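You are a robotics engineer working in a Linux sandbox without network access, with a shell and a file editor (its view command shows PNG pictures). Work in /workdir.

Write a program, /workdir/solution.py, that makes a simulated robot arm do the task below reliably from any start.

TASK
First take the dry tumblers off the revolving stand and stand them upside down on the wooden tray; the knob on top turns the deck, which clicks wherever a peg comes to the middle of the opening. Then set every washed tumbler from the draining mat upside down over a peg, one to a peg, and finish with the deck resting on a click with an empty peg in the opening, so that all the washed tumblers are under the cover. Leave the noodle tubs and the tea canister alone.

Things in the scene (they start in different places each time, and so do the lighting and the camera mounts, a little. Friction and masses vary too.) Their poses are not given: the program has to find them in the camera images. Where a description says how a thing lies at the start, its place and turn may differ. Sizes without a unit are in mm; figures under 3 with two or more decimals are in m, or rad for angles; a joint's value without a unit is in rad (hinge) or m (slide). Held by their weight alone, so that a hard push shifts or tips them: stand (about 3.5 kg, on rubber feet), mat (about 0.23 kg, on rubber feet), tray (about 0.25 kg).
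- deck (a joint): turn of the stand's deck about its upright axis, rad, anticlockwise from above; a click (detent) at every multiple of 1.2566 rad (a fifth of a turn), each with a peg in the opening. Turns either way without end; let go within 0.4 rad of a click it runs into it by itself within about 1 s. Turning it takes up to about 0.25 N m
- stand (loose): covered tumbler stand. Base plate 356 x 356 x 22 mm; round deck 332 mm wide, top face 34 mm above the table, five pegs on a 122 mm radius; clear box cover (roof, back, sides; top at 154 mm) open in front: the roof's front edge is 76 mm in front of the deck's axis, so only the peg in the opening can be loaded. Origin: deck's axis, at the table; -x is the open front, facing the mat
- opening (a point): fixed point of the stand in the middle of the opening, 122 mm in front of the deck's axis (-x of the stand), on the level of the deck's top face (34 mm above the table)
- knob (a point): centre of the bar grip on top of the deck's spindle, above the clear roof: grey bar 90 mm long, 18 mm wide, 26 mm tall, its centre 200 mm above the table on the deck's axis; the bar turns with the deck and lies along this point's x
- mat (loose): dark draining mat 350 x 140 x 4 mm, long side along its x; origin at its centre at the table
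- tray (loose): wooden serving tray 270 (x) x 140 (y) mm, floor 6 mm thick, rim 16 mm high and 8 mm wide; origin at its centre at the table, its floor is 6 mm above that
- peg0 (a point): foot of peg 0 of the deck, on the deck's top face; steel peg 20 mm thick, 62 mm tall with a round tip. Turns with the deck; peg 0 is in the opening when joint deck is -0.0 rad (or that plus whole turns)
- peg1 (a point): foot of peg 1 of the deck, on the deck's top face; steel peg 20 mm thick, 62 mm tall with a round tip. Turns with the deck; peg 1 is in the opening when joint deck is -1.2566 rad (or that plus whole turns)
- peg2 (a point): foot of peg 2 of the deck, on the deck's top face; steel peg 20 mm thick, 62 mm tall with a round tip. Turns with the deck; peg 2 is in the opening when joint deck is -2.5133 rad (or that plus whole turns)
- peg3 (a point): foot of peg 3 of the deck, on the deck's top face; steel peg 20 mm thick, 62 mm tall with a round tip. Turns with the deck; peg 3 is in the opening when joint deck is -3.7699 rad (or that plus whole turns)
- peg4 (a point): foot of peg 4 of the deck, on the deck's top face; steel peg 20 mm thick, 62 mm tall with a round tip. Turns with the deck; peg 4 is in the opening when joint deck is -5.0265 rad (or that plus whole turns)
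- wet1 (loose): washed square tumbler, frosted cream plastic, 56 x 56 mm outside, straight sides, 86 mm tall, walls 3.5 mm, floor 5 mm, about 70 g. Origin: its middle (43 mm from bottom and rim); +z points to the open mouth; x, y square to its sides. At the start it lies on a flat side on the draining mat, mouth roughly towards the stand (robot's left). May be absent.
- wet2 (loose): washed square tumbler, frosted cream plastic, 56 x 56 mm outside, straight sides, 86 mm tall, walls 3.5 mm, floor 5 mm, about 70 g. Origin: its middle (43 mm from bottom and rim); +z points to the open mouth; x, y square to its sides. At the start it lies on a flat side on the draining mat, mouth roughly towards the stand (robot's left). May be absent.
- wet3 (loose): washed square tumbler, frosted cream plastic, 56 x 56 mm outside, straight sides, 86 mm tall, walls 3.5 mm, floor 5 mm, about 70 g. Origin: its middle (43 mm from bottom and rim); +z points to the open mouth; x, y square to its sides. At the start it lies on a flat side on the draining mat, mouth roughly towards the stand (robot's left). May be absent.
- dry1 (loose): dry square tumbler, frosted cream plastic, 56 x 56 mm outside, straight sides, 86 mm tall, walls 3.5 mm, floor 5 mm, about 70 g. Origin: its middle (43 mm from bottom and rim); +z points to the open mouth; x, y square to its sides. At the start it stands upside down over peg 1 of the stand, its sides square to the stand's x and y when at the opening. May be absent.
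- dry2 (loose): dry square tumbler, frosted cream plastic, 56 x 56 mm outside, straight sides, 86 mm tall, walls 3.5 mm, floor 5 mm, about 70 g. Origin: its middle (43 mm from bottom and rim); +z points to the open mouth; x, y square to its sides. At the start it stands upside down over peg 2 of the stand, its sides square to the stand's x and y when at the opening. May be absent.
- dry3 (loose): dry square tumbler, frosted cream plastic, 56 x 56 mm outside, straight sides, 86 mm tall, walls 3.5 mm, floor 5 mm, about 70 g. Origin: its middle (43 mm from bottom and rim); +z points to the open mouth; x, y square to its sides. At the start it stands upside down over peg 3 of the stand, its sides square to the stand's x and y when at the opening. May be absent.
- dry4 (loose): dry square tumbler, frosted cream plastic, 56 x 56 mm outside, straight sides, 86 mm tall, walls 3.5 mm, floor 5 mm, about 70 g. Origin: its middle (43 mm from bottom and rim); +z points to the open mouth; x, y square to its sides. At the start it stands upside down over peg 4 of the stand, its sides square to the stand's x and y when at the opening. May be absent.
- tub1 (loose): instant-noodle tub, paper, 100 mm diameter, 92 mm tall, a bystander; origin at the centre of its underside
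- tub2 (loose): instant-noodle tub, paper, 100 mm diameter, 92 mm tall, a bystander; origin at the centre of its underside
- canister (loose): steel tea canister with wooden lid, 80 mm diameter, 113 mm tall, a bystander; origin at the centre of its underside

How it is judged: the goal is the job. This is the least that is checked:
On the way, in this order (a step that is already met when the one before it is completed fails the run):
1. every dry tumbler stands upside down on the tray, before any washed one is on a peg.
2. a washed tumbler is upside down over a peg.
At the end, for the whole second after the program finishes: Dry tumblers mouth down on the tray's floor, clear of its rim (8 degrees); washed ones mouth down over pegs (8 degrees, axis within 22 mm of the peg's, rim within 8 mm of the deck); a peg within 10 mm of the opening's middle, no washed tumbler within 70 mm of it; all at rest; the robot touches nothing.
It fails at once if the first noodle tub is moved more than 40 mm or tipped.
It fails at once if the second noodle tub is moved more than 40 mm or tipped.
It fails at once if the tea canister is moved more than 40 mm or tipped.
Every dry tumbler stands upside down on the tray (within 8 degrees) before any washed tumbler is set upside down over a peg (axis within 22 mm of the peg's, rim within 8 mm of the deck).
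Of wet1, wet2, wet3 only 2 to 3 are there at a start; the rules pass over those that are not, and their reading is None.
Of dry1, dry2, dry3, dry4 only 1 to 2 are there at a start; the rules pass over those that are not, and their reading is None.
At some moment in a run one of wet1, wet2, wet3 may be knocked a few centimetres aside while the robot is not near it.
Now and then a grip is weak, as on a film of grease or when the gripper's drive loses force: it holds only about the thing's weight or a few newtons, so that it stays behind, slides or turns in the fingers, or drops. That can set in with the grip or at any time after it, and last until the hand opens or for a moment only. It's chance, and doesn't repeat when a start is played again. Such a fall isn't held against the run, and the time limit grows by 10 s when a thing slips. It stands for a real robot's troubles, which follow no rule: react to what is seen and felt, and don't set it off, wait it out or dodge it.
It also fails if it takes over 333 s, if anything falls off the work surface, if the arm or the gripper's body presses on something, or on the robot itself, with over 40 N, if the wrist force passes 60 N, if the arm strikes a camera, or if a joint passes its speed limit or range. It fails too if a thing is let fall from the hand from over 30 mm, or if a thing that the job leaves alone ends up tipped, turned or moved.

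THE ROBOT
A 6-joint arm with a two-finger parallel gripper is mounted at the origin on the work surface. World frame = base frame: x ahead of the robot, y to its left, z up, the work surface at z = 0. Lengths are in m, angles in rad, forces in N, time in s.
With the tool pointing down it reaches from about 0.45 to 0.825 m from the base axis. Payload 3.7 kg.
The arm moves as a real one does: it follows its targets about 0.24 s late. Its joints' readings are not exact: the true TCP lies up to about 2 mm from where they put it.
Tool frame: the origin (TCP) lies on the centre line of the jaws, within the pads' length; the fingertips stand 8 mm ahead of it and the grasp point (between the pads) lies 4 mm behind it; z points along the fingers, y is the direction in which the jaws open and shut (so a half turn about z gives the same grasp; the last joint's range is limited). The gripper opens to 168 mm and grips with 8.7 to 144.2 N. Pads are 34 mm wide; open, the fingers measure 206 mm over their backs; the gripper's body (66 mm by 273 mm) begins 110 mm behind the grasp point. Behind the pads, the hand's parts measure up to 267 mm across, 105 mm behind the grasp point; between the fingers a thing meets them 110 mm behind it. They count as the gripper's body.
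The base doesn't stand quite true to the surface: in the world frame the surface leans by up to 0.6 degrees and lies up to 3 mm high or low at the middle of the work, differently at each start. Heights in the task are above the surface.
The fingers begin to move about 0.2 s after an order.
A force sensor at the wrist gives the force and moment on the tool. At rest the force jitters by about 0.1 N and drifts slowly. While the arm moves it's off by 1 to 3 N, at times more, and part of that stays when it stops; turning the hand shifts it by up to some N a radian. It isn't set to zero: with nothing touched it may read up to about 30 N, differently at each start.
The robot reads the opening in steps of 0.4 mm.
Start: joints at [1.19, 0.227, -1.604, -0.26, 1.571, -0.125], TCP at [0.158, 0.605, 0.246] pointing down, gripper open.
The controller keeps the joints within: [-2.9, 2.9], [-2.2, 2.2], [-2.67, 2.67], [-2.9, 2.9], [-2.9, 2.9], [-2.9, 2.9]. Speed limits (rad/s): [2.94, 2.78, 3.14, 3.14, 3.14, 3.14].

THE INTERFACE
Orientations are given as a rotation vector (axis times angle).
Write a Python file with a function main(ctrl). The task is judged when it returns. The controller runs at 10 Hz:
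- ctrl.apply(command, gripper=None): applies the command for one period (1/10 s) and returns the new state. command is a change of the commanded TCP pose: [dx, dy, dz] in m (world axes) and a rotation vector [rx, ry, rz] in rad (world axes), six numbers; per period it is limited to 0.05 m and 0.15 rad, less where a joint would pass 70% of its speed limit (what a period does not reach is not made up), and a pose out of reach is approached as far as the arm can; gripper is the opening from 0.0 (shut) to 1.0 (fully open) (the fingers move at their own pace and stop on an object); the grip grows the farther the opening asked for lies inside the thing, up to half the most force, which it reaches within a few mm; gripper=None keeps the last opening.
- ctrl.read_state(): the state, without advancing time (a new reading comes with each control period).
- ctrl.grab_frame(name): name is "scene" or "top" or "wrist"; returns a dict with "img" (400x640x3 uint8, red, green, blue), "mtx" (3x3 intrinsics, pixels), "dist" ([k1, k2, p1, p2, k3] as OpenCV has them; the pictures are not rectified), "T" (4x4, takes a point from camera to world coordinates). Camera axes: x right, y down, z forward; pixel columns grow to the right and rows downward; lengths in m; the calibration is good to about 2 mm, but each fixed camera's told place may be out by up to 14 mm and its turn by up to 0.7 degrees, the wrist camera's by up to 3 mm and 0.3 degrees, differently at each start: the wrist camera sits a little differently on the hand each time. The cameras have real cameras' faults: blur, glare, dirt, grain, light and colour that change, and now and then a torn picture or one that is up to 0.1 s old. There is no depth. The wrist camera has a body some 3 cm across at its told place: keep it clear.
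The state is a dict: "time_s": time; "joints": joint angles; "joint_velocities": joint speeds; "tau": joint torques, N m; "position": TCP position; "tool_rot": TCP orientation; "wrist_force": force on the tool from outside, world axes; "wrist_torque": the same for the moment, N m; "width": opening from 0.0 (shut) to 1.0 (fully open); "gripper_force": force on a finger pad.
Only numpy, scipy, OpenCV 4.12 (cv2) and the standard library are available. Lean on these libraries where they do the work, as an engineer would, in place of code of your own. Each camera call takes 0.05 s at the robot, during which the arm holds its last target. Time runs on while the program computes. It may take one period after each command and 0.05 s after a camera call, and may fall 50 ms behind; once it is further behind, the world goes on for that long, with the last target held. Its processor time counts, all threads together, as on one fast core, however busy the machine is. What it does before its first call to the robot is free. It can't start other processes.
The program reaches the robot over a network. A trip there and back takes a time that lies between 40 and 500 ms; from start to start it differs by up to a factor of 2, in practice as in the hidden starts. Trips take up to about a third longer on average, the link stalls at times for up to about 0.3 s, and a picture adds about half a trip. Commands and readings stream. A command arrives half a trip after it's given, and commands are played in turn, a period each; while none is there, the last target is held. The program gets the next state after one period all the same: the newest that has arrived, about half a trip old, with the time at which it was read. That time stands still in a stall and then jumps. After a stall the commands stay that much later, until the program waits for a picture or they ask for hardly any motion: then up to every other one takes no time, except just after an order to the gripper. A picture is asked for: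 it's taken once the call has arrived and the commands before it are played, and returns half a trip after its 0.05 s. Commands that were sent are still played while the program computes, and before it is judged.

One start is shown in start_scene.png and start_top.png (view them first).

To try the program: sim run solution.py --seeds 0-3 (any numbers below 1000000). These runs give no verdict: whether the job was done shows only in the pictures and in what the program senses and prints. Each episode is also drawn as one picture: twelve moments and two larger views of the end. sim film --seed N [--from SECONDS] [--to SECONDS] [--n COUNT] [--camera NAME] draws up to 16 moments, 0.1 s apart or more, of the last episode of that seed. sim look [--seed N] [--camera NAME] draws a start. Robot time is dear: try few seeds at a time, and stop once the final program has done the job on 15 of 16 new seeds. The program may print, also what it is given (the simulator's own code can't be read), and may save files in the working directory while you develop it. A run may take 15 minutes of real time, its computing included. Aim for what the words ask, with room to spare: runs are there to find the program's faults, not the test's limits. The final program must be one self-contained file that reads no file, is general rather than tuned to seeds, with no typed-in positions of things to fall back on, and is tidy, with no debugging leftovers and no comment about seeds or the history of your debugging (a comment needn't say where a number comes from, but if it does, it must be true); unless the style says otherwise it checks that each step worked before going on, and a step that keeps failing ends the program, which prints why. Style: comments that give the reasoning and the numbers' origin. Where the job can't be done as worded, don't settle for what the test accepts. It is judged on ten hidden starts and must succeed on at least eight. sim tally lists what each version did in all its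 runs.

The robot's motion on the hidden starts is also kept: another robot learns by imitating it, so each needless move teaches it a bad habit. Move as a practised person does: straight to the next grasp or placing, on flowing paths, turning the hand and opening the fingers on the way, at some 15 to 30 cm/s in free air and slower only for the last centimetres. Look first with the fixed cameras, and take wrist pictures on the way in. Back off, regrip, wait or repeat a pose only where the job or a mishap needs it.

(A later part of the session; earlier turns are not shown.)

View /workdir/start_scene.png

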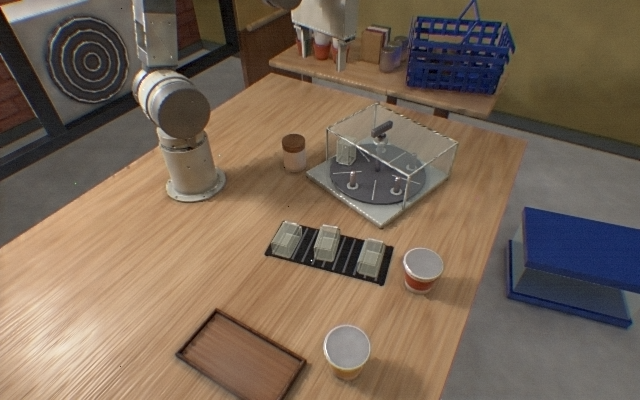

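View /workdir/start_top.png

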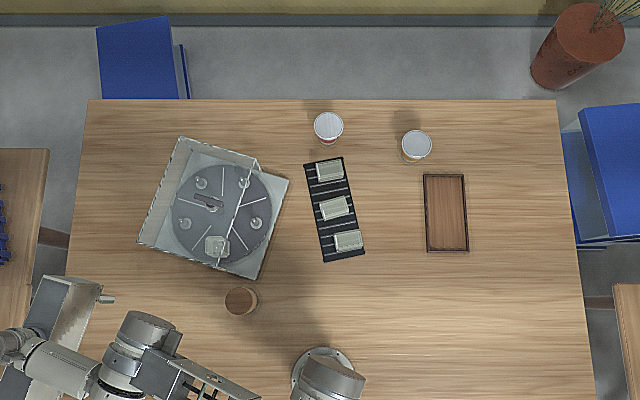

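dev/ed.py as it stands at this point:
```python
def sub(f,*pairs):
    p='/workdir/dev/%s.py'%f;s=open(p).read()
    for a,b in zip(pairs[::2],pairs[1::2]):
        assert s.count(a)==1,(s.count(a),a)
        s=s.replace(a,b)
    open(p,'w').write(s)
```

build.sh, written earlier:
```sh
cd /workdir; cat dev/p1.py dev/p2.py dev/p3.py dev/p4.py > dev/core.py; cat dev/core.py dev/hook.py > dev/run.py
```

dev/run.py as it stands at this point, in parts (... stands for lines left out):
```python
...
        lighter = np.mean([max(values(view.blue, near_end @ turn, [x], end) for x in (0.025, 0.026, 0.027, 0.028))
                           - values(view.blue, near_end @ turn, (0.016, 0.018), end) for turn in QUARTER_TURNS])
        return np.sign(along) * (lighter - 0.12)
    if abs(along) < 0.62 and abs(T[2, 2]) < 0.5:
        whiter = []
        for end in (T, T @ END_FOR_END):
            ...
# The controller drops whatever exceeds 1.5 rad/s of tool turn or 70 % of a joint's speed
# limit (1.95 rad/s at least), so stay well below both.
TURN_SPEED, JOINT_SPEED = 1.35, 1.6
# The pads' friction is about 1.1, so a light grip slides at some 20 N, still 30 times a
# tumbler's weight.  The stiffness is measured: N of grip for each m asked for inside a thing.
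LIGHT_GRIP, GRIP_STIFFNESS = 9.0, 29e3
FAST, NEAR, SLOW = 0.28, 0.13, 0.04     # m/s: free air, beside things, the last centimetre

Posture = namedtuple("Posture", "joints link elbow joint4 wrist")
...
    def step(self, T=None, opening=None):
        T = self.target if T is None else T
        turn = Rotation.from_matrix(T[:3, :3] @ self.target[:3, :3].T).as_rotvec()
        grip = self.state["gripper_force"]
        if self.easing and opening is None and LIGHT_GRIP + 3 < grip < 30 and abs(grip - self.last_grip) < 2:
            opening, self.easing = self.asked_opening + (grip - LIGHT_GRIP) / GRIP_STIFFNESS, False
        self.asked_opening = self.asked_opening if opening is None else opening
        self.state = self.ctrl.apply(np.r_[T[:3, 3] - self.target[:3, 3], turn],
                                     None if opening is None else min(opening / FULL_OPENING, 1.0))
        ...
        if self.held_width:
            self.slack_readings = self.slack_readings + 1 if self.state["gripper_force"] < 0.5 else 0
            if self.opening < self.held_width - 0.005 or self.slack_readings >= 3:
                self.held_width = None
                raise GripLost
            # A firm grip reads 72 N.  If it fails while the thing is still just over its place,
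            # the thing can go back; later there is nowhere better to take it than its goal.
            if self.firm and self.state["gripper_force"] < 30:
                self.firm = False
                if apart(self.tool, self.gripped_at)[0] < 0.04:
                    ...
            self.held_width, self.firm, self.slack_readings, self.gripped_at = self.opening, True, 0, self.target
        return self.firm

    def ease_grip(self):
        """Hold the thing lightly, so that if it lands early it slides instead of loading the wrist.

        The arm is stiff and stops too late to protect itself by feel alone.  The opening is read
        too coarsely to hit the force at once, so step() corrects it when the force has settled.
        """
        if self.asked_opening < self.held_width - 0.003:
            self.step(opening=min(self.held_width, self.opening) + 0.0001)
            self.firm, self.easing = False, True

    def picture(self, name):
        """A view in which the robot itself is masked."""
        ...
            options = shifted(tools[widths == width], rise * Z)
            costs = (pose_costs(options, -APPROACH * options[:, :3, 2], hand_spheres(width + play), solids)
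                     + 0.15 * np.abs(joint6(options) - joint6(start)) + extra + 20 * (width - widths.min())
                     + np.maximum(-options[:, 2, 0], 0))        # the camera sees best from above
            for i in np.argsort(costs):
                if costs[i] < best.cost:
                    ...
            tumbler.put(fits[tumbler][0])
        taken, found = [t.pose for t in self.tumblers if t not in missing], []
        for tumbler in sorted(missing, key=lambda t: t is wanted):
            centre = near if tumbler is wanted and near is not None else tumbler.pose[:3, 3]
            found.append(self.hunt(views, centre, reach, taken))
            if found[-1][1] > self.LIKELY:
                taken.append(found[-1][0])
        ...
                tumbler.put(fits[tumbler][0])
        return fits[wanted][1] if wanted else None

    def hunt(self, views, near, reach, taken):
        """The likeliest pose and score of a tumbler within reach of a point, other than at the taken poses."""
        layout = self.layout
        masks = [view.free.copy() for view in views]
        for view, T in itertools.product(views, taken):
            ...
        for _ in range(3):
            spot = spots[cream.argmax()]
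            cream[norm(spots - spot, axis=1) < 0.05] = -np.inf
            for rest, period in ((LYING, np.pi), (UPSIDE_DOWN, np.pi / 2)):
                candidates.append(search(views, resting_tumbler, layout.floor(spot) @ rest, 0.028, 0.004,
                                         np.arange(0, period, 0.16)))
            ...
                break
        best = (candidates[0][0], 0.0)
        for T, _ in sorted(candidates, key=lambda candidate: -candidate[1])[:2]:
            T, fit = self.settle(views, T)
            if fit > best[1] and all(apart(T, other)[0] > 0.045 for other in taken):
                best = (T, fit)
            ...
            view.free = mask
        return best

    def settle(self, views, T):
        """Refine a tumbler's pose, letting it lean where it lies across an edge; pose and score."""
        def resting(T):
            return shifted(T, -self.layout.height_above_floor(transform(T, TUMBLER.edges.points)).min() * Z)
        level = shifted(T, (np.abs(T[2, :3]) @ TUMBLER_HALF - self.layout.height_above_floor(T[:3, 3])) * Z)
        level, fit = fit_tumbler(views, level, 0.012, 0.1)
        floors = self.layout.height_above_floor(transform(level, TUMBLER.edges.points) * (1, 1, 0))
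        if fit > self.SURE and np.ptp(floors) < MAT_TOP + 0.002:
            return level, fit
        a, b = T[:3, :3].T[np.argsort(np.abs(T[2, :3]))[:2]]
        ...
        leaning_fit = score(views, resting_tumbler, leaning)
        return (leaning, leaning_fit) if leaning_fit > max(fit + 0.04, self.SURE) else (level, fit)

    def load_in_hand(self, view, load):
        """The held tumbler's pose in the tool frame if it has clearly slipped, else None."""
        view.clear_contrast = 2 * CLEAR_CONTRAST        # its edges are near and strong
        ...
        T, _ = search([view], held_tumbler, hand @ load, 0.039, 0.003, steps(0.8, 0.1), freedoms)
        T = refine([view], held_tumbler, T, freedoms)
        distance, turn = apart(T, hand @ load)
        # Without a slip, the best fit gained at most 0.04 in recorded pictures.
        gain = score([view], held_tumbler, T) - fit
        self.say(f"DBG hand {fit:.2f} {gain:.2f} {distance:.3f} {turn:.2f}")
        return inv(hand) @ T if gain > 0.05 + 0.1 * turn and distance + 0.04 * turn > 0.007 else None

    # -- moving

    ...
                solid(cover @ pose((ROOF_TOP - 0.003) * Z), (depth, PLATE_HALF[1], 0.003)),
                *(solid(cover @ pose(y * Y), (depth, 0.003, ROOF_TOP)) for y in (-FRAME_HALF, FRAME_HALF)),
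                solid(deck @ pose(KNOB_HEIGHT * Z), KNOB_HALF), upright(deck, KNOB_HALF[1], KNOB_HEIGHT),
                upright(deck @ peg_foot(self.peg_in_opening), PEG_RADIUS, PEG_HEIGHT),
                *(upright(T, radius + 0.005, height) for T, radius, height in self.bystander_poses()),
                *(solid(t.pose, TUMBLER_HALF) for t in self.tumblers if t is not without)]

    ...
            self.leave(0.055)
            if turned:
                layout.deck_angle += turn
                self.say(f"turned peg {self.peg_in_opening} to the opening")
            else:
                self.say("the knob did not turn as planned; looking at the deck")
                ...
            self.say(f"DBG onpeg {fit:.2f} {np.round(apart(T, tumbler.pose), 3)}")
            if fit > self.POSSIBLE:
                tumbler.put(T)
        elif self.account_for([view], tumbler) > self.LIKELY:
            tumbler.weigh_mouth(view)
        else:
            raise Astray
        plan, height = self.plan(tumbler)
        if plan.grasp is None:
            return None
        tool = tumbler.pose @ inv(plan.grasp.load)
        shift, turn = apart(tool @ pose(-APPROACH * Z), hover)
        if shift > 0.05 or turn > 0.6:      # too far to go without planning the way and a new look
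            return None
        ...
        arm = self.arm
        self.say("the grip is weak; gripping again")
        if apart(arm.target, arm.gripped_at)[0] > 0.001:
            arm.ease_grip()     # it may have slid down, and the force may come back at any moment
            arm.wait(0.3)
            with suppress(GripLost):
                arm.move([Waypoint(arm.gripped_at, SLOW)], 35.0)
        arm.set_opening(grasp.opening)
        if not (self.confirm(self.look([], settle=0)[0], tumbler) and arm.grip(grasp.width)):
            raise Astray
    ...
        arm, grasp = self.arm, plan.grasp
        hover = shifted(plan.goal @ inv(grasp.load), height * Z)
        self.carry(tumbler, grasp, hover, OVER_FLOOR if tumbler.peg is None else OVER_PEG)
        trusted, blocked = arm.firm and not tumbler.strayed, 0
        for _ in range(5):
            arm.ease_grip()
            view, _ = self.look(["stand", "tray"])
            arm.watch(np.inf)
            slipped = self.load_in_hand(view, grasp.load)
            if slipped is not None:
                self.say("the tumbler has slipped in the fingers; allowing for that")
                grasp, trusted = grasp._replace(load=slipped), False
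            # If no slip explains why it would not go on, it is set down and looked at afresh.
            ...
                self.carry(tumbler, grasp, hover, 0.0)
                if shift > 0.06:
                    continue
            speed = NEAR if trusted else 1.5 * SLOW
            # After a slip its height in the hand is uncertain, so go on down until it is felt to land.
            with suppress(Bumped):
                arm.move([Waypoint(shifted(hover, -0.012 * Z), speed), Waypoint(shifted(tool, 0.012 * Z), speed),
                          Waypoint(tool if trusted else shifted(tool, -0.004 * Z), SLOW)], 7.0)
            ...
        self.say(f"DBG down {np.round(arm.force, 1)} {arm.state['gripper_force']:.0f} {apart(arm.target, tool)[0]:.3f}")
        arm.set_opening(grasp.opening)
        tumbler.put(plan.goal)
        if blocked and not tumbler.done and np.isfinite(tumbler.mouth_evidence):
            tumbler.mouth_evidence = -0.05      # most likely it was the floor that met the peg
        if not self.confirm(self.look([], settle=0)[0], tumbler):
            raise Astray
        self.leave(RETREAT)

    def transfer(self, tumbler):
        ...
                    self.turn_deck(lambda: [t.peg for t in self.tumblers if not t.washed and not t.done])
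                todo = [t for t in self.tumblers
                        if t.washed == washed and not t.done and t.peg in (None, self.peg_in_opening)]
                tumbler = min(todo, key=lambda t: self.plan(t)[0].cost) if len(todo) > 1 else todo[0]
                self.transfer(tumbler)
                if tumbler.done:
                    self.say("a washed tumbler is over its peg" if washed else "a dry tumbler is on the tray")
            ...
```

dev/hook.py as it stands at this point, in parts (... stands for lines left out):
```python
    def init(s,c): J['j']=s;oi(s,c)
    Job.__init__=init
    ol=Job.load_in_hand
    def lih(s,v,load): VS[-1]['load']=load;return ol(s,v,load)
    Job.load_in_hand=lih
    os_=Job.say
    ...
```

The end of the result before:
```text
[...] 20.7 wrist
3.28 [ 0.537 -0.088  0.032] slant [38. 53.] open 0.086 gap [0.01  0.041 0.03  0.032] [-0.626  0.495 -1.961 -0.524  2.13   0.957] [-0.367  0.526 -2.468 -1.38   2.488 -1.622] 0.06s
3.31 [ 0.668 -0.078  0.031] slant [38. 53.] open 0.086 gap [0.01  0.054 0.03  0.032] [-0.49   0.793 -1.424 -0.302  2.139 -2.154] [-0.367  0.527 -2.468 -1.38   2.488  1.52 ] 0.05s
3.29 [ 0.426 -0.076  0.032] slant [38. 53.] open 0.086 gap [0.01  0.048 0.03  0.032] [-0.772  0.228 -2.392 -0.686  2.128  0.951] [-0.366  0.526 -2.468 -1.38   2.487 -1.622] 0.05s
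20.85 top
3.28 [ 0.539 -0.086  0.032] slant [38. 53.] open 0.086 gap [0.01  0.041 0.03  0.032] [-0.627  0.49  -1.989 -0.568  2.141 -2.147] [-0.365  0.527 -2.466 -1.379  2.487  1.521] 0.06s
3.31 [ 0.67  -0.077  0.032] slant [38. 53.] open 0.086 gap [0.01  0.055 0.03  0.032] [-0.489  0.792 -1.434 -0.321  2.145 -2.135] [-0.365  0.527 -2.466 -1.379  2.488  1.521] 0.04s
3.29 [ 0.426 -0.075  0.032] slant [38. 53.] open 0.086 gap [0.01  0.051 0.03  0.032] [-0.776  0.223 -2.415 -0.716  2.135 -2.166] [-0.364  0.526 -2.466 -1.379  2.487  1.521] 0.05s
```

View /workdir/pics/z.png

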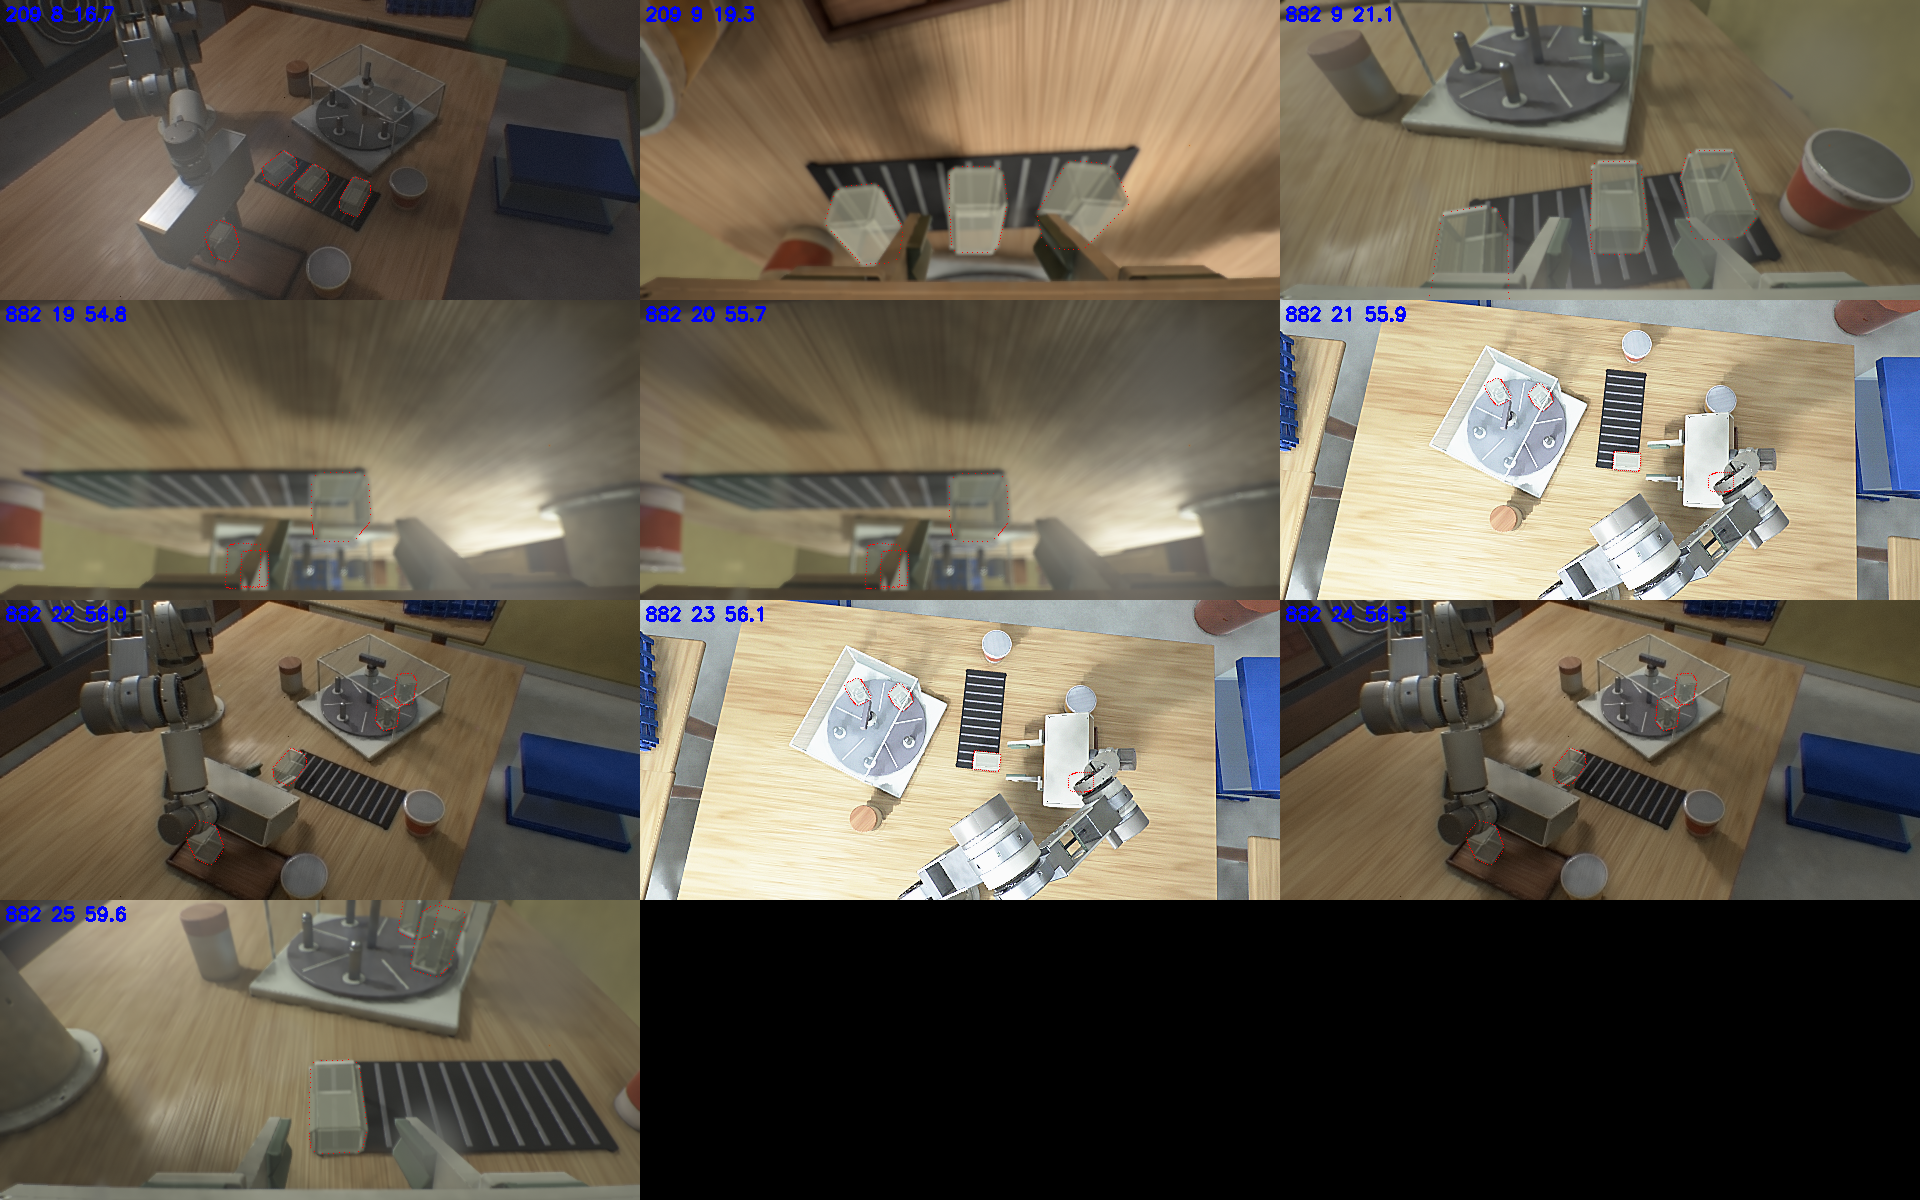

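```bash
cd /workdir/dev; python3 - <<'E'
from ed import sub
sub('p2','abs(T[2, 2]) < 0.5:','abs(T[2, 2]) < 0.7:')
sub('p3','''        grip = self.state["gripper_force"]
        if self.easing and opening is None and LIGHT_GRIP + 3 < grip < 30 and abs(grip - self.last_grip) < 2:
            opening, self.easing = self.asked_opening + (grip - LIGHT_GRIP) / GRIP_STIFFNESS, False
''','''        grip = self.state["gripper_force"]
        if self.easing and opening is None:
            opening = self.eased_opening(grip)
''',
'''    def ease_grip(self):
        """Hold the thing lightly, so that if it lands early it slides instead of loading the wrist.

        The arm is stiff and stops too late to protect itself by feel alone.  The opening is read
        too coarsely to hit the force at once, so step() corrects it when the force has settled.
        """
        if self.asked_opening < self.held_width - 0.003:
            self.step(opening=min(self.held_width, self.opening) + 0.0001)
            self.firm, self.easing = False, True
''','''    def ease_grip(self, at_once=False):
        """From now on hold the thing lightly, so that if it lands early it slides in the fingers.

        The arm is stiff and stops too late to protect itself by feel alone.  A weak grip slides
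        anyway, so unless a drop is harmless it is eased only when its force comes back.
        """
        self.firm, self.easing = False, True
        if at_once:
            self.step(opening=self.eased_opening(np.inf))

    def eased_opening(self, grip):
        """The next order towards a light grip, if one is due.

        The opening is read too coarsely to hit the force at once, so one correction follows.
        """
        if self.asked_opening < self.held_width - 0.003:
            return min(self.held_width, self.opening) + 0.0001 if grip > FIRM_GRIP else None
        if LIGHT_GRIP + 4 < grip < 35 and abs(grip - self.last_grip) < 2:
            self.easing = False
            return self.asked_opening + (grip - LIGHT_GRIP) / GRIP_STIFFNESS
        return None
''',
'''# The pads' friction is about 1.1, so a light grip slides at some 20 N, still 30 times a
# tumbler's weight.  The stiffness is measured: N of grip for each m asked for inside a thing.
LIGHT_GRIP, GRIP_STIFFNESS = 9.0, 29e3
''','''# A firm grip reads 70 to 72 N, weak ones have read 2 to 30 N.  With pad friction of about 1 a
# light grip slides at some 20 N, which is still 30 times a tumbler's weight.  The stiffness
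# is measured: N of grip for each m asked for inside a thing.
FIRM_GRIP, LIGHT_GRIP, GRIP_STIFFNESS = 60.0, 10.0, 29e3
''',
'''                self.held_width = None
                raise GripLost
            # A firm grip reads 72 N.  If it fails while the thing is still just over its place,
            # the thing can go back; later there is nowhere better to take it than its goal.
            if self.firm and self.state["gripper_force"] < 30:''','''                self.held_width, self.easing = None, False
                raise GripLost
            # If the grip fails while the thing is still just over its place, the thing can go
            # back; later there is nowhere better to take it than its goal.
            if self.firm and self.state["gripper_force"] < FIRM_GRIP:''')
sub('p4','arm.ease_grip()     # it may','arm.ease_grip(at_once=True)     # it may',
'''            arm.ease_grip()
            view, _ = self.look(["stand", "tray"])
            arm.watch(np.inf)
            slipped = self.load_in_hand(view, grasp.load)
''','''            view, _ = self.look(["stand", "tray"])
            arm.watch(np.inf)
            trusted = trusted and arm.firm
            slipped = self.load_in_hand(view, grasp.load, trusted)
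''','trusted, blocked = arm.firm and not tumbler.strayed, 0','trusted, blocked = not tumbler.strayed, 0',
'''            speed = NEAR if trusted else 1.5 * SLOW
''','''            speed = NEAR if trusted else 1.5 * SLOW
            arm.ease_grip()
''',
'''        if blocked and not tumbler.done and np.isfinite(tumbler.mouth_evidence):
            tumbler.mouth_evidence = -0.05      # most likely it was the floor that met the peg
        if not self.confirm(self.look([], settle=0)[0], tumbler):
            raise Astray
''','''        tumbler.strayed |= not tumbler.done
        if blocked and not tumbler.done and np.isfinite(tumbler.mouth_evidence):
            tumbler.mouth_evidence = -0.05      # most likely it was the floor that met the peg
        # One that has gone all the way down a peg in a good grip cannot be anywhere else.
        felt_home = trusted and tumbler.peg is not None and apart(arm.target, tool)[0] < 0.003
        if not (felt_home or self.confirm(self.look([], settle=0)[0], tumbler)):
            raise Astray
''',
'def load_in_hand(self, view, load):','def load_in_hand(self, view, load, trusted):',
'''        # Without a slip, the best fit gained at most 0.04 in recorded pictures.
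        gain = score([view], held_tumbler, T) - fit
        self.say(f"DBG hand {fit:.2f} {gain:.2f} {distance:.3f} {turn:.2f}")
        return inv(hand) @ T if gain > 0.05 + 0.1 * turn and distance + 0.04 * turn > 0.007 else None
''','''        # Without a slip the best fit seldom gains over 0.05, and then only from a poor fit to
        # another poor one.  A grip that has kept its force is believed unless the picture is plain.
        best = score([view], held_tumbler, T)
        self.say(f"DBG hand {fit:.2f} {best - fit:.2f} {distance:.3f} {turn:.2f} {trusted}")
        clear = best > max(self.POSSIBLE, fit + (0.15 if trusted else 0.05) + 0.1 * turn)
        return inv(hand) @ T if clear and distance + 0.04 * turn > 0.007 else None
''',
'''        elif self.account_for([view], tumbler) > self.LIKELY:
            tumbler.weigh_mouth(view)
        else:
            raise Astray
        plan, height = self.plan(tumbler)
        if plan.grasp is None:
            return None
        tool = tumbler.pose @ inv(plan.grasp.load)
''','''        else:
            plain = fit_tumbler([view], tumbler.pose, 0.012, 0.2)[1] > self.SURE
            if self.account_for([view] if plain else [view, *self.fixed_views()], tumbler) < self.LIKELY:
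                raise Astray
            tumbler.weigh_mouth(view)
        # The planned grasp stands unless the look has changed matters.
        tool = tumbler.pose @ inv(plan.grasp.load)
        gap = clearance(np.array([tool, tool @ pose(-APPROACH * Z)]), hand_spheres(plan.grasp.opening),
                        self.solids(without=tumbler)).min()
        if gap < -0.001 or apart(tool, hover)[1] > 0.3:
            plan, height = self.plan(tumbler)
            if plan.grasp is None:
                return None
            tool = tumbler.pose @ inv(plan.grasp.load)
''',
'+ np.maximum(-options[:, 2, 0], 0))        #','+ 1.5 * np.maximum(-options[:, 2, 0], 0))      #',
'''            centre = near if tumbler is wanted and near is not None else tumbler.pose[:3, 3]
            found.append(self.hunt(views, centre, reach, taken))''','''            centre = near if tumbler is wanted and near is not None else tumbler.pose[:3, 3]
            found.append(self.hunt(views, centre, reach, taken, tumbler.strayed))''',
'''    def hunt(self, views, near, reach, taken):
        """The likeliest pose and score of a tumbler within reach of a point, other than at the taken poses."""
''','''    def hunt(self, views, near, reach, taken, fallen):
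        """The likeliest pose and score of a tumbler within reach of a point, other than at the taken poses.

        One that has fallen may stand or lean; one that has only been pushed still lies flat.
        """
''',
'for rest, period in ((LYING, np.pi), (UPSIDE_DOWN, np.pi / 2)):','for rest, period in [(LYING, np.pi)] + fallen * [(UPSIDE_DOWN, np.pi / 2)]:',
'T, fit = self.settle(views, T)','T, fit = self.settle(views, T, fallen)',
'''    def settle(self, views, T):
        """Refine a tumbler's pose, letting it lean where it lies across an edge; pose and score."""''','''    def settle(self, views, T, may_lean):
        """Refine a tumbler's pose, if allowed letting it lean where it lies across an edge; pose and score."""''',
'if fit > self.SURE and np.ptp(floors) < MAT_TOP + 0.002:','if not may_lean or (fit > self.SURE and np.ptp(floors) < MAT_TOP + 0.002):',
'''                upright(deck @ peg_foot(self.peg_in_opening), PEG_RADIUS, PEG_HEIGHT),
''','''                *(upright(deck @ peg_foot(self.peg_in_opening + k), PEG_RADIUS, PEG_HEIGHT) for k in (-1, 0, 1)),
''',
'''                tumbler = min(todo, key=lambda t: self.plan(t)[0].cost) if len(todo) > 1 else todo[0]
''','''                # A fallen one comes first, as it may lie in the way of the deck.
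                tumbler = min(todo, key=lambda t: self.plan(t)[0].cost - 100 * t.strayed) if todo[1:] else todo[0]
''')
s=open('hook.py').read().replace("def lih(s,v,load): VS[-1]['load']=load;return ol(s,v,load)","def lih(s,v,load,t): VS[-1]['load']=load;return ol(s,v,load,t)");open('hook.py','w').write(s)
E
cd ..; sh dev/build.sh; cat > dev/f.sh <<'E'
grep -v "DBG pegs [ts]" | grep -v "drawn" | grep -v "fit False 0.[789]" | grep -v "printed:" | grep -v "fit True 0.[789]" | grep -v "turned peg" | sed 's/(forces smoothed.*limit)//'
E
sim run dev/run.py --seeds 21,23,24,25,26,27,28,29 | sh dev/f.sh
```

```text
seed 21: stopped at 59.03 s: the force at the wrist passed 60 N (59.03 s, 1.31 s of it while the program computed)
  peaks : {'wrist_N': 62.85, 'joint_speed': 0.51}
      0.3 s  3 washed tumblers on the mat
      3.6 s  DBG pegs wrist [ 0.    0.02  0.84  0.04 -0.03] [0.  2.1 2.3 2.2 2.2]
      9.8 s  DBG onpeg 0.81 [0.008 0.063]
     14.6 s  DBG hand 0.55 0.04 0.006 0.08 True
     15.8 s  DBG down [ 0.7  0.  -0.3] 14 0.000
     16.4 s  DBG confirm 0.79 [0.002 0.003]
     16.4 s  a dry tumbler is on the tray
     26.7 s  DBG hand 0.54 -0.02 0.007 0.00 True
     28.2 s  DBG down [ 0.3  0.3 -0.4] 10 0.000
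     28.7 s  a washed tumbler is over its peg
     42.2 s  DBG hand 0.51 -0.00 0.002 0.23 True
     43.7 s  DBG down [ 0.2 -0.1 -0.4] 12 0.000
     44.2 s  a washed tumbler is over its peg
     49.5 s  DBG fit False 0.35 [0.021 0.126]
     49.5 s  DBG hunt False 0.68 [ 0.724 -0.099  0.028] [-0.16  0.99 -0.  ]
     58.1 s  DBG hand 0.52 -0.00 0.008 0.06 True
    tag 2857570517
seed 23: ran (84.28 s, 1.38 s of it while the program computed)
  peaks : {'wrist_N': 24.68, 'joint_speed': 0.51}
      0.4 s  3 washed tumblers on the mat
      3.6 s  DBG pegs wrist [ 0.   -0.02  0.06  0.77  0.81] [0.  2.3 2.3 2.2 2.2]
      9.3 s  DBG onpeg 0.61 [0.001 0.019]
     14.6 s  DBG hand 0.58 0.00 0.001 0.01 True
     15.8 s  DBG down [ 0.1  0.5 -0.2] 11 0.000
     16.5 s  DBG confirm 0.72 [0.001 0.042]
     16.5 s  a dry tumbler is on the tray
     25.2 s  DBG onpeg 0.61 [0.001 0.009]
     30.4 s  DBG hand 0.65 0.00 0.003 0.01 True
     31.6 s  DBG down [-0.1 -0.3 -0.7] 5 0.000
     32.3 s  DBG confirm 0.75 [0.    0.004]
     32.3 s  a dry tumbler is on the tray
     41.2 s  DBG hand 0.56 -0.00 0.003 0.01 True
     42.7 s  DBG down [-0.1 -0.1 -0.3] 5 0.000
     43.3 s  a washed tumbler is over its peg
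     49.3 s  DBG fit False 0.28 [0.011 0.125]
     49.3 s  DBG hunt False 0.85 [ 0.541 -0.133  0.034] [0.03 1.   0.  ]
     57.8 s  DBG hand 0.54 -0.01 0.002 0.04 True
     59.3 s  DBG down [ 0.4 -0.5  0. ] 10 0.000
     59.8 s  a washed tumbler is over its peg
     74.5 s  DBG hand 0.53 -0.00 0.002 0.05 True
     76.0 s  DBG down [-0.2 -0.3  0.2] 11 0.000
     76.5 s  a washed tumbler is over its peg
     82.9 s  DBG deck 0.0 0.0 [0.68, 0.24, 0.35, 0.38, 0.29]
     82.9 s  finished
    tag 2857570457
seed 24: ran (87.22 s, 1.99 s of it while the program computed)
  peaks : {'wrist_N': 26.09, 'joint_speed': 0.5}
      0.4 s  3 washed tumblers on the mat
      3.8 s  DBG pegs wrist [0.   1.08 0.1  0.98 0.11] [0.  2.3 2.2 2.2 2.3]
      9.3 s  DBG onpeg 0.57 [0.    0.034]
     14.0 s  DBG hand 0.58 -0.00 0.004 0.00 True
     15.2 s  DBG down [ 0.6 -0.2 -0.4] 12 0.000
     15.8 s  DBG confirm 0.74 [0.001 0.074]
     15.8 s  a dry tumbler is on the tray
     24.9 s  DBG onpeg 0.78 [0.002 0.023]
     29.4 s  DBG hand 0.58 0.00 0.003 0.01 True
     30.6 s  DBG down [-0.3  0.2 -0.5] 11 0.000
     31.3 s  DBG confirm 0.79 [0.001 0.004]
     31.3 s  a dry tumbler is on the tray
     36.7 s  DBG fit True 0.33 [0.007 0.284]
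     36.7 s  DBG hunt True 0.76 [ 0.561 -0.193  0.025] [0.31 0.95 0.  ]
     38.7 s  DBG fit False 0.64 [0.006 0.071]
     44.0 s  DBG hand 0.56 -0.00 0.002 0.13 True
     45.5 s  DBG down [ 0.5 -0.3 -0.1] 12 0.000
     46.0 s  a washed tumbler is over its peg
     60.8 s  DBG hand 0.48 0.02 0.004 0.22 True
     62.2 s  DBG down [-0.   0.2 -0.2] 12 0.000
     62.7 s  a washed tumbler is over its peg
     71.7 s  DBG fit True 0.67 [0.002 0.019]
     71.7 s  DBG hunt True 0.69 [ 0.56  -0.193  0.026] [0.27 0.96 0.01]
     77.4 s  DBG hand 0.43 0.01 0.005 0.38 True
     78.9 s  DBG down [-0.1 -0.3 -0.3] 12 0.000
     79.4 s  a washed tumbler is over its peg
     85.8 s  DBG deck 0.0 0.0 [0.71, 0.33, 0.34, 0.35, 0.32]
     85.8 s  finished
    tag 2857718249
seed 25: stopped at 58.13 s: the force at the wrist passed 60 N (58.13 s, 1.07 s of it while the program computed)
  peaks : {'wrist_N': 61.47, 'joint_speed': 0.51}
      0.5 s  3 washed tumblers on the mat
      3.5 s  DBG pegs wrist [0.   0.15 1.08 0.07 0.08] [0.  2.2 2.3 2.2 2.2]
      9.9 s  DBG onpeg 0.79 [0.004 0.044]
     15.0 s  DBG hand 0.64 0.05 0.005 0.00 True
     16.2 s  DBG down [-0.4 -0.1 -0.1] 10 0.000
     16.9 s  DBG confirm 0.79 [0.003 0.014]
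     16.9 s  a dry tumbler is on the tray
     27.6 s  DBG hand 0.54 0.00 0.001 0.17 True
     29.1 s  DBG down [ 0.3  0.1 -0.2] 7 0.000
     29.6 s  a washed tumbler is over its peg
     43.8 s  DBG hand 0.53 0.01 0.003 0.20 True
     45.3 s  DBG down [-0.  -0.4 -0.3] 11 0.000
     45.8 s  a washed tumbler is over its peg
     56.9 s  the grip is weak; gripping again
     58.1 s  the hand met something; looking for it
    tag 2857578177
seed 26: ran (67.87 s, 1.37 s of it while the program computed)
  peaks : {'wrist_N': 16.96, 'joint_speed': 0.47}
      0.5 s  3 washed tumblers on the mat
      3.7 s  DBG pegs wrist [ 0.    0.16  1.1   0.09 -0.01] [0.  2.1 2.3 2.2 2.3]
     10.0 s  DBG onpeg 0.68 [0.001 0.029]
     15.2 s  DBG hand 0.38 0.08 0.030 0.49 True
     16.4 s  DBG down [ 0.4  0.3 -0.4] 9 0.000
     17.1 s  DBG confirm 0.61 [0.002 0.022]
     17.1 s  a dry tumbler is on the tray
     22.2 s  DBG fit False 0.64 [0.002 0.004]
     27.4 s  DBG hand 0.47 0.01 0.005 0.21 True
     28.9 s  DBG down [ 0.3 -0.   0.4] 12 0.000
     29.4 s  a washed tumbler is over its peg
     43.3 s  DBG hand 0.45 0.01 0.034 0.32 True
     44.8 s  DBG down [-0.   0.2 -0.3] 11 0.000
     45.3 s  a washed tumbler is over its peg
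     59.0 s  DBG hand 0.45 -0.01 0.005 0.05 True
     60.5 s  DBG down [ 0.1 -0.   0. ] 11 0.000
     61.0 s  a washed tumbler is over its peg
     66.5 s  DBG deck 0.0 1.0 [0.32, 0.61, 0.26, 0.34, 0.34]
     66.5 s  finished
    tag 2916812759
seed 27: ran (71.34 s, 1.4 s of it while the program computed)
  peaks : {'wrist_N': 22.27, 'joint_speed': 0.51}
      0.3 s  3 washed tumblers on the mat
      3.3 s  DBG pegs wrist [0.   0.07 0.1  0.04 0.99] [0.  2.3 2.2 2.2 2.2]
      8.9 s  DBG onpeg 0.72 [0.001 0.066]
     14.0 s  DBG hand 0.61 0.01 0.004 0.00 True
     15.2 s  DBG down [0.  0.4 0.2] 9 0.000
     15.9 s  DBG confirm 0.77 [0.    0.002]
     15.9 s  a dry tumbler is on the tray
     24.0 s  DBG hand 0.52 -0.01 0.003 0.02 False
     26.3 s  DBG down [-1.5 -2.9 16.1] 72 0.001
     26.9 s  DBG confirm 0.51 [0.011 0.182]
     26.9 s  a washed tumbler is over its peg
     37.5 s  the grip is weak; gripping again
     39.5 s  DBG confirm 0.77 [0.002 0.012]
     43.6 s  DBG hand 0.50 0.00 0.003 0.07 True
     45.1 s  DBG down [-0.9 -0.6 -0. ] 11 0.000
     45.6 s  a washed tumbler is over its peg
     56.6 s  the grip is weak; gripping again
     57.9 s  DBG confirm 0.77 [0.002 0.026]
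     62.1 s  DBG hand 0.50 -0.01 0.004 0.01 True
     63.6 s  DBG down [-0.1 -0.2  0. ] 10 0.000
     64.1 s  a washed tumbler is over its peg
     70.0 s  DBG deck 0.0 4.0 [0.24, 0.34, 0.36, 0.24, 0.63]
     70.0 s  finished
    tag 2918480633
seed 28: ran (98.22 s, 5.3 s of it while the program computed)
  peaks : {'wrist_N': 17.05, 'joint_speed': 0.51}
      0.3 s  3 washed tumblers on the mat
      3.5 s  DBG pegs wrist [0.   0.13 0.06 0.75 0.84] [0.  2.3 2.3 2.2 2.2]
      9.0 s  DBG onpeg 0.50 [0.004 0.06 ]
     14.0 s  DBG hand 0.47 0.01 0.004 0.00 True
     15.2 s  DBG down [-0.3  0.2 -0.4] 6 0.000
     15.9 s  DBG confirm 0.40 [0.001 0.039]
     15.9 s  the tumbler is not where it should be; looking for it
     17.7 s  DBG fit True 0.59 [0.001 0.016]
     17.7 s  DBG hunt True 0.59 [ 0.485 -0.437  0.047] [ 0.    0.01 -1.  ]
     17.7 s  DBG mouth inf [ 0.  0. -1.]
     19.9 s  DBG fit True 0.69 [0.001 0.002]
     19.9 s  DBG hunt True 0.69 [ 0.485 -0.438  0.047] [ 0.  0. -1.]
     19.9 s  DBG mouth inf [ 0.  0. -1.]
     23.0 s  DBG mouth inf [ 0.  0. -1.]
     23.0 s  a dry tumbler is on the tray
     31.6 s  DBG onpeg 0.48 [0.003 0.003]
     36.7 s  DBG hand 0.51 0.04 0.007 0.01 True
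     37.9 s  DBG down [-0.2  0.5 -0.1] 9 0.000
     38.5 s  DBG confirm 0.31 [0.    0.011]
     38.5 s  the tumbler is not where it should be; looking for it
     40.3 s  DBG fit False 0.36 [0.02  0.295]
     40.3 s  DBG fit True 0.46 [0.001 0.031]
     40.3 s  DBG hunt False 0.80 [ 0.648 -0.117  0.033] [0.08 1.   0.  ]
     40.3 s  DBG hunt True 0.58 [ 0.434 -0.45   0.033] [-0.15  0.99  0.  ]
     40.3 s  DBG mouth 0.00 [ 0.15 -0.99 -0.  ]
     43.2 s  DBG fit True 0.27 [0.016 0.172]
     43.2 s  DBG hunt True 0.78 [ 0.605 -0.423  0.049] [ 0.  0. -1.]
     43.2 s  DBG mouth 0.00 [ 0.  0. -1.]
     45.4 s  DBG fit True 0.67 [0.    0.026]
     45.4 s  DBG hunt True 0.69 [ 0.143 -0.231  0.026] [0.87 0.49 0.  ]
     45.4 s  DBG mouth 0.12 [ 0.  0. -1.]
     45.4 s  a dry tumbler is on the tray
     49.9 s  DBG fit False 0.67 [0.001 0.   ]
     55.5 s  DBG hand 0.33 -0.00 0.005 0.02 True
     57.0 s  DBG down [-0.1  0.1 -0.4] 14 0.000
     57.5 s  a washed tumbler is over its peg
     72.6 s  DBG hand 0.29 0.00 0.005 0.07 True
     74.1 s  DBG down [ 0.1 -0.  -0.4] 10 0.000
     74.4 s  a washed tumbler is over its peg
     88.5 s  DBG hand 0.33 -0.01 0.002 0.01 True
     90.0 s  DBG down [-0.1 -0.1  0.1] 11 0.000
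     90.5 s  a washed tumbler is over its peg
     96.8 s  DBG deck 0.0 0.0 [0.48, 0.21, 0.25, 0.27, 0.22]
     96.8 s  finished
    tag 2937101750
seed 29: ran (66.56 s, 1.2 s of it while the program computed)
  peaks : {'wrist_N': 30.54, 'joint_speed': 0.51}
      0.4 s  2 washed tumblers on the mat
      3.6 s  DBG pegs wrist [ 0.    0.96  0.03 -0.09  0.83] [0.  2.1 2.3 2.2 2.2]
      9.3 s  DBG onpeg 0.73 [0.001 0.038]
     14.2 s  DBG hand 0.65 0.02 0.005 0.00 True
     15.4 s  DBG down [-1.3  0.6  5.8] 5 0.000
     16.0 s  DBG confirm 0.78 [0.001 0.009]
     16.0 s  a dry tumbler is on the tray
     25.4 s  DBG onpeg 0.72 [0.001 0.053]
     30.3 s  DBG hand 0.60 0.06 0.007 0.00 True
     31.5 s  DBG down [-0.5  0.2 -0.3] 11 0.000
     32.2 s  DBG confirm 0.73 [0.002 0.021]
     32.2 s  a dry tumbler is on the tray
     32.5 s  DBG fit False 0.61 [0.015 0.121]
     35.2 s  DBG hunt True 0.88 [ 0.556 -0.131  0.033] [0.08 1.   0.  ]
     40.9 s  DBG hand 0.54 -0.00 0.001 0.06 True
     42.3 s  DBG down [ 0.  -0.7  0.5] 10 0.000
     42.8 s  a washed tumbler is over its peg
     57.2 s  DBG hand 0.49 0.02 0.006 0.13 True
     58.7 s  DBG down [-0.6 -0.5 -0.1] 11 0.000
     59.2 s  a washed tumbler is over its peg
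     65.2 s  DBG deck 0.0 1.0 [0.38, 0.65, 0.34, 0.39, 0.39]
     65.2 s  finished
    tag 2947935598
8 run
```

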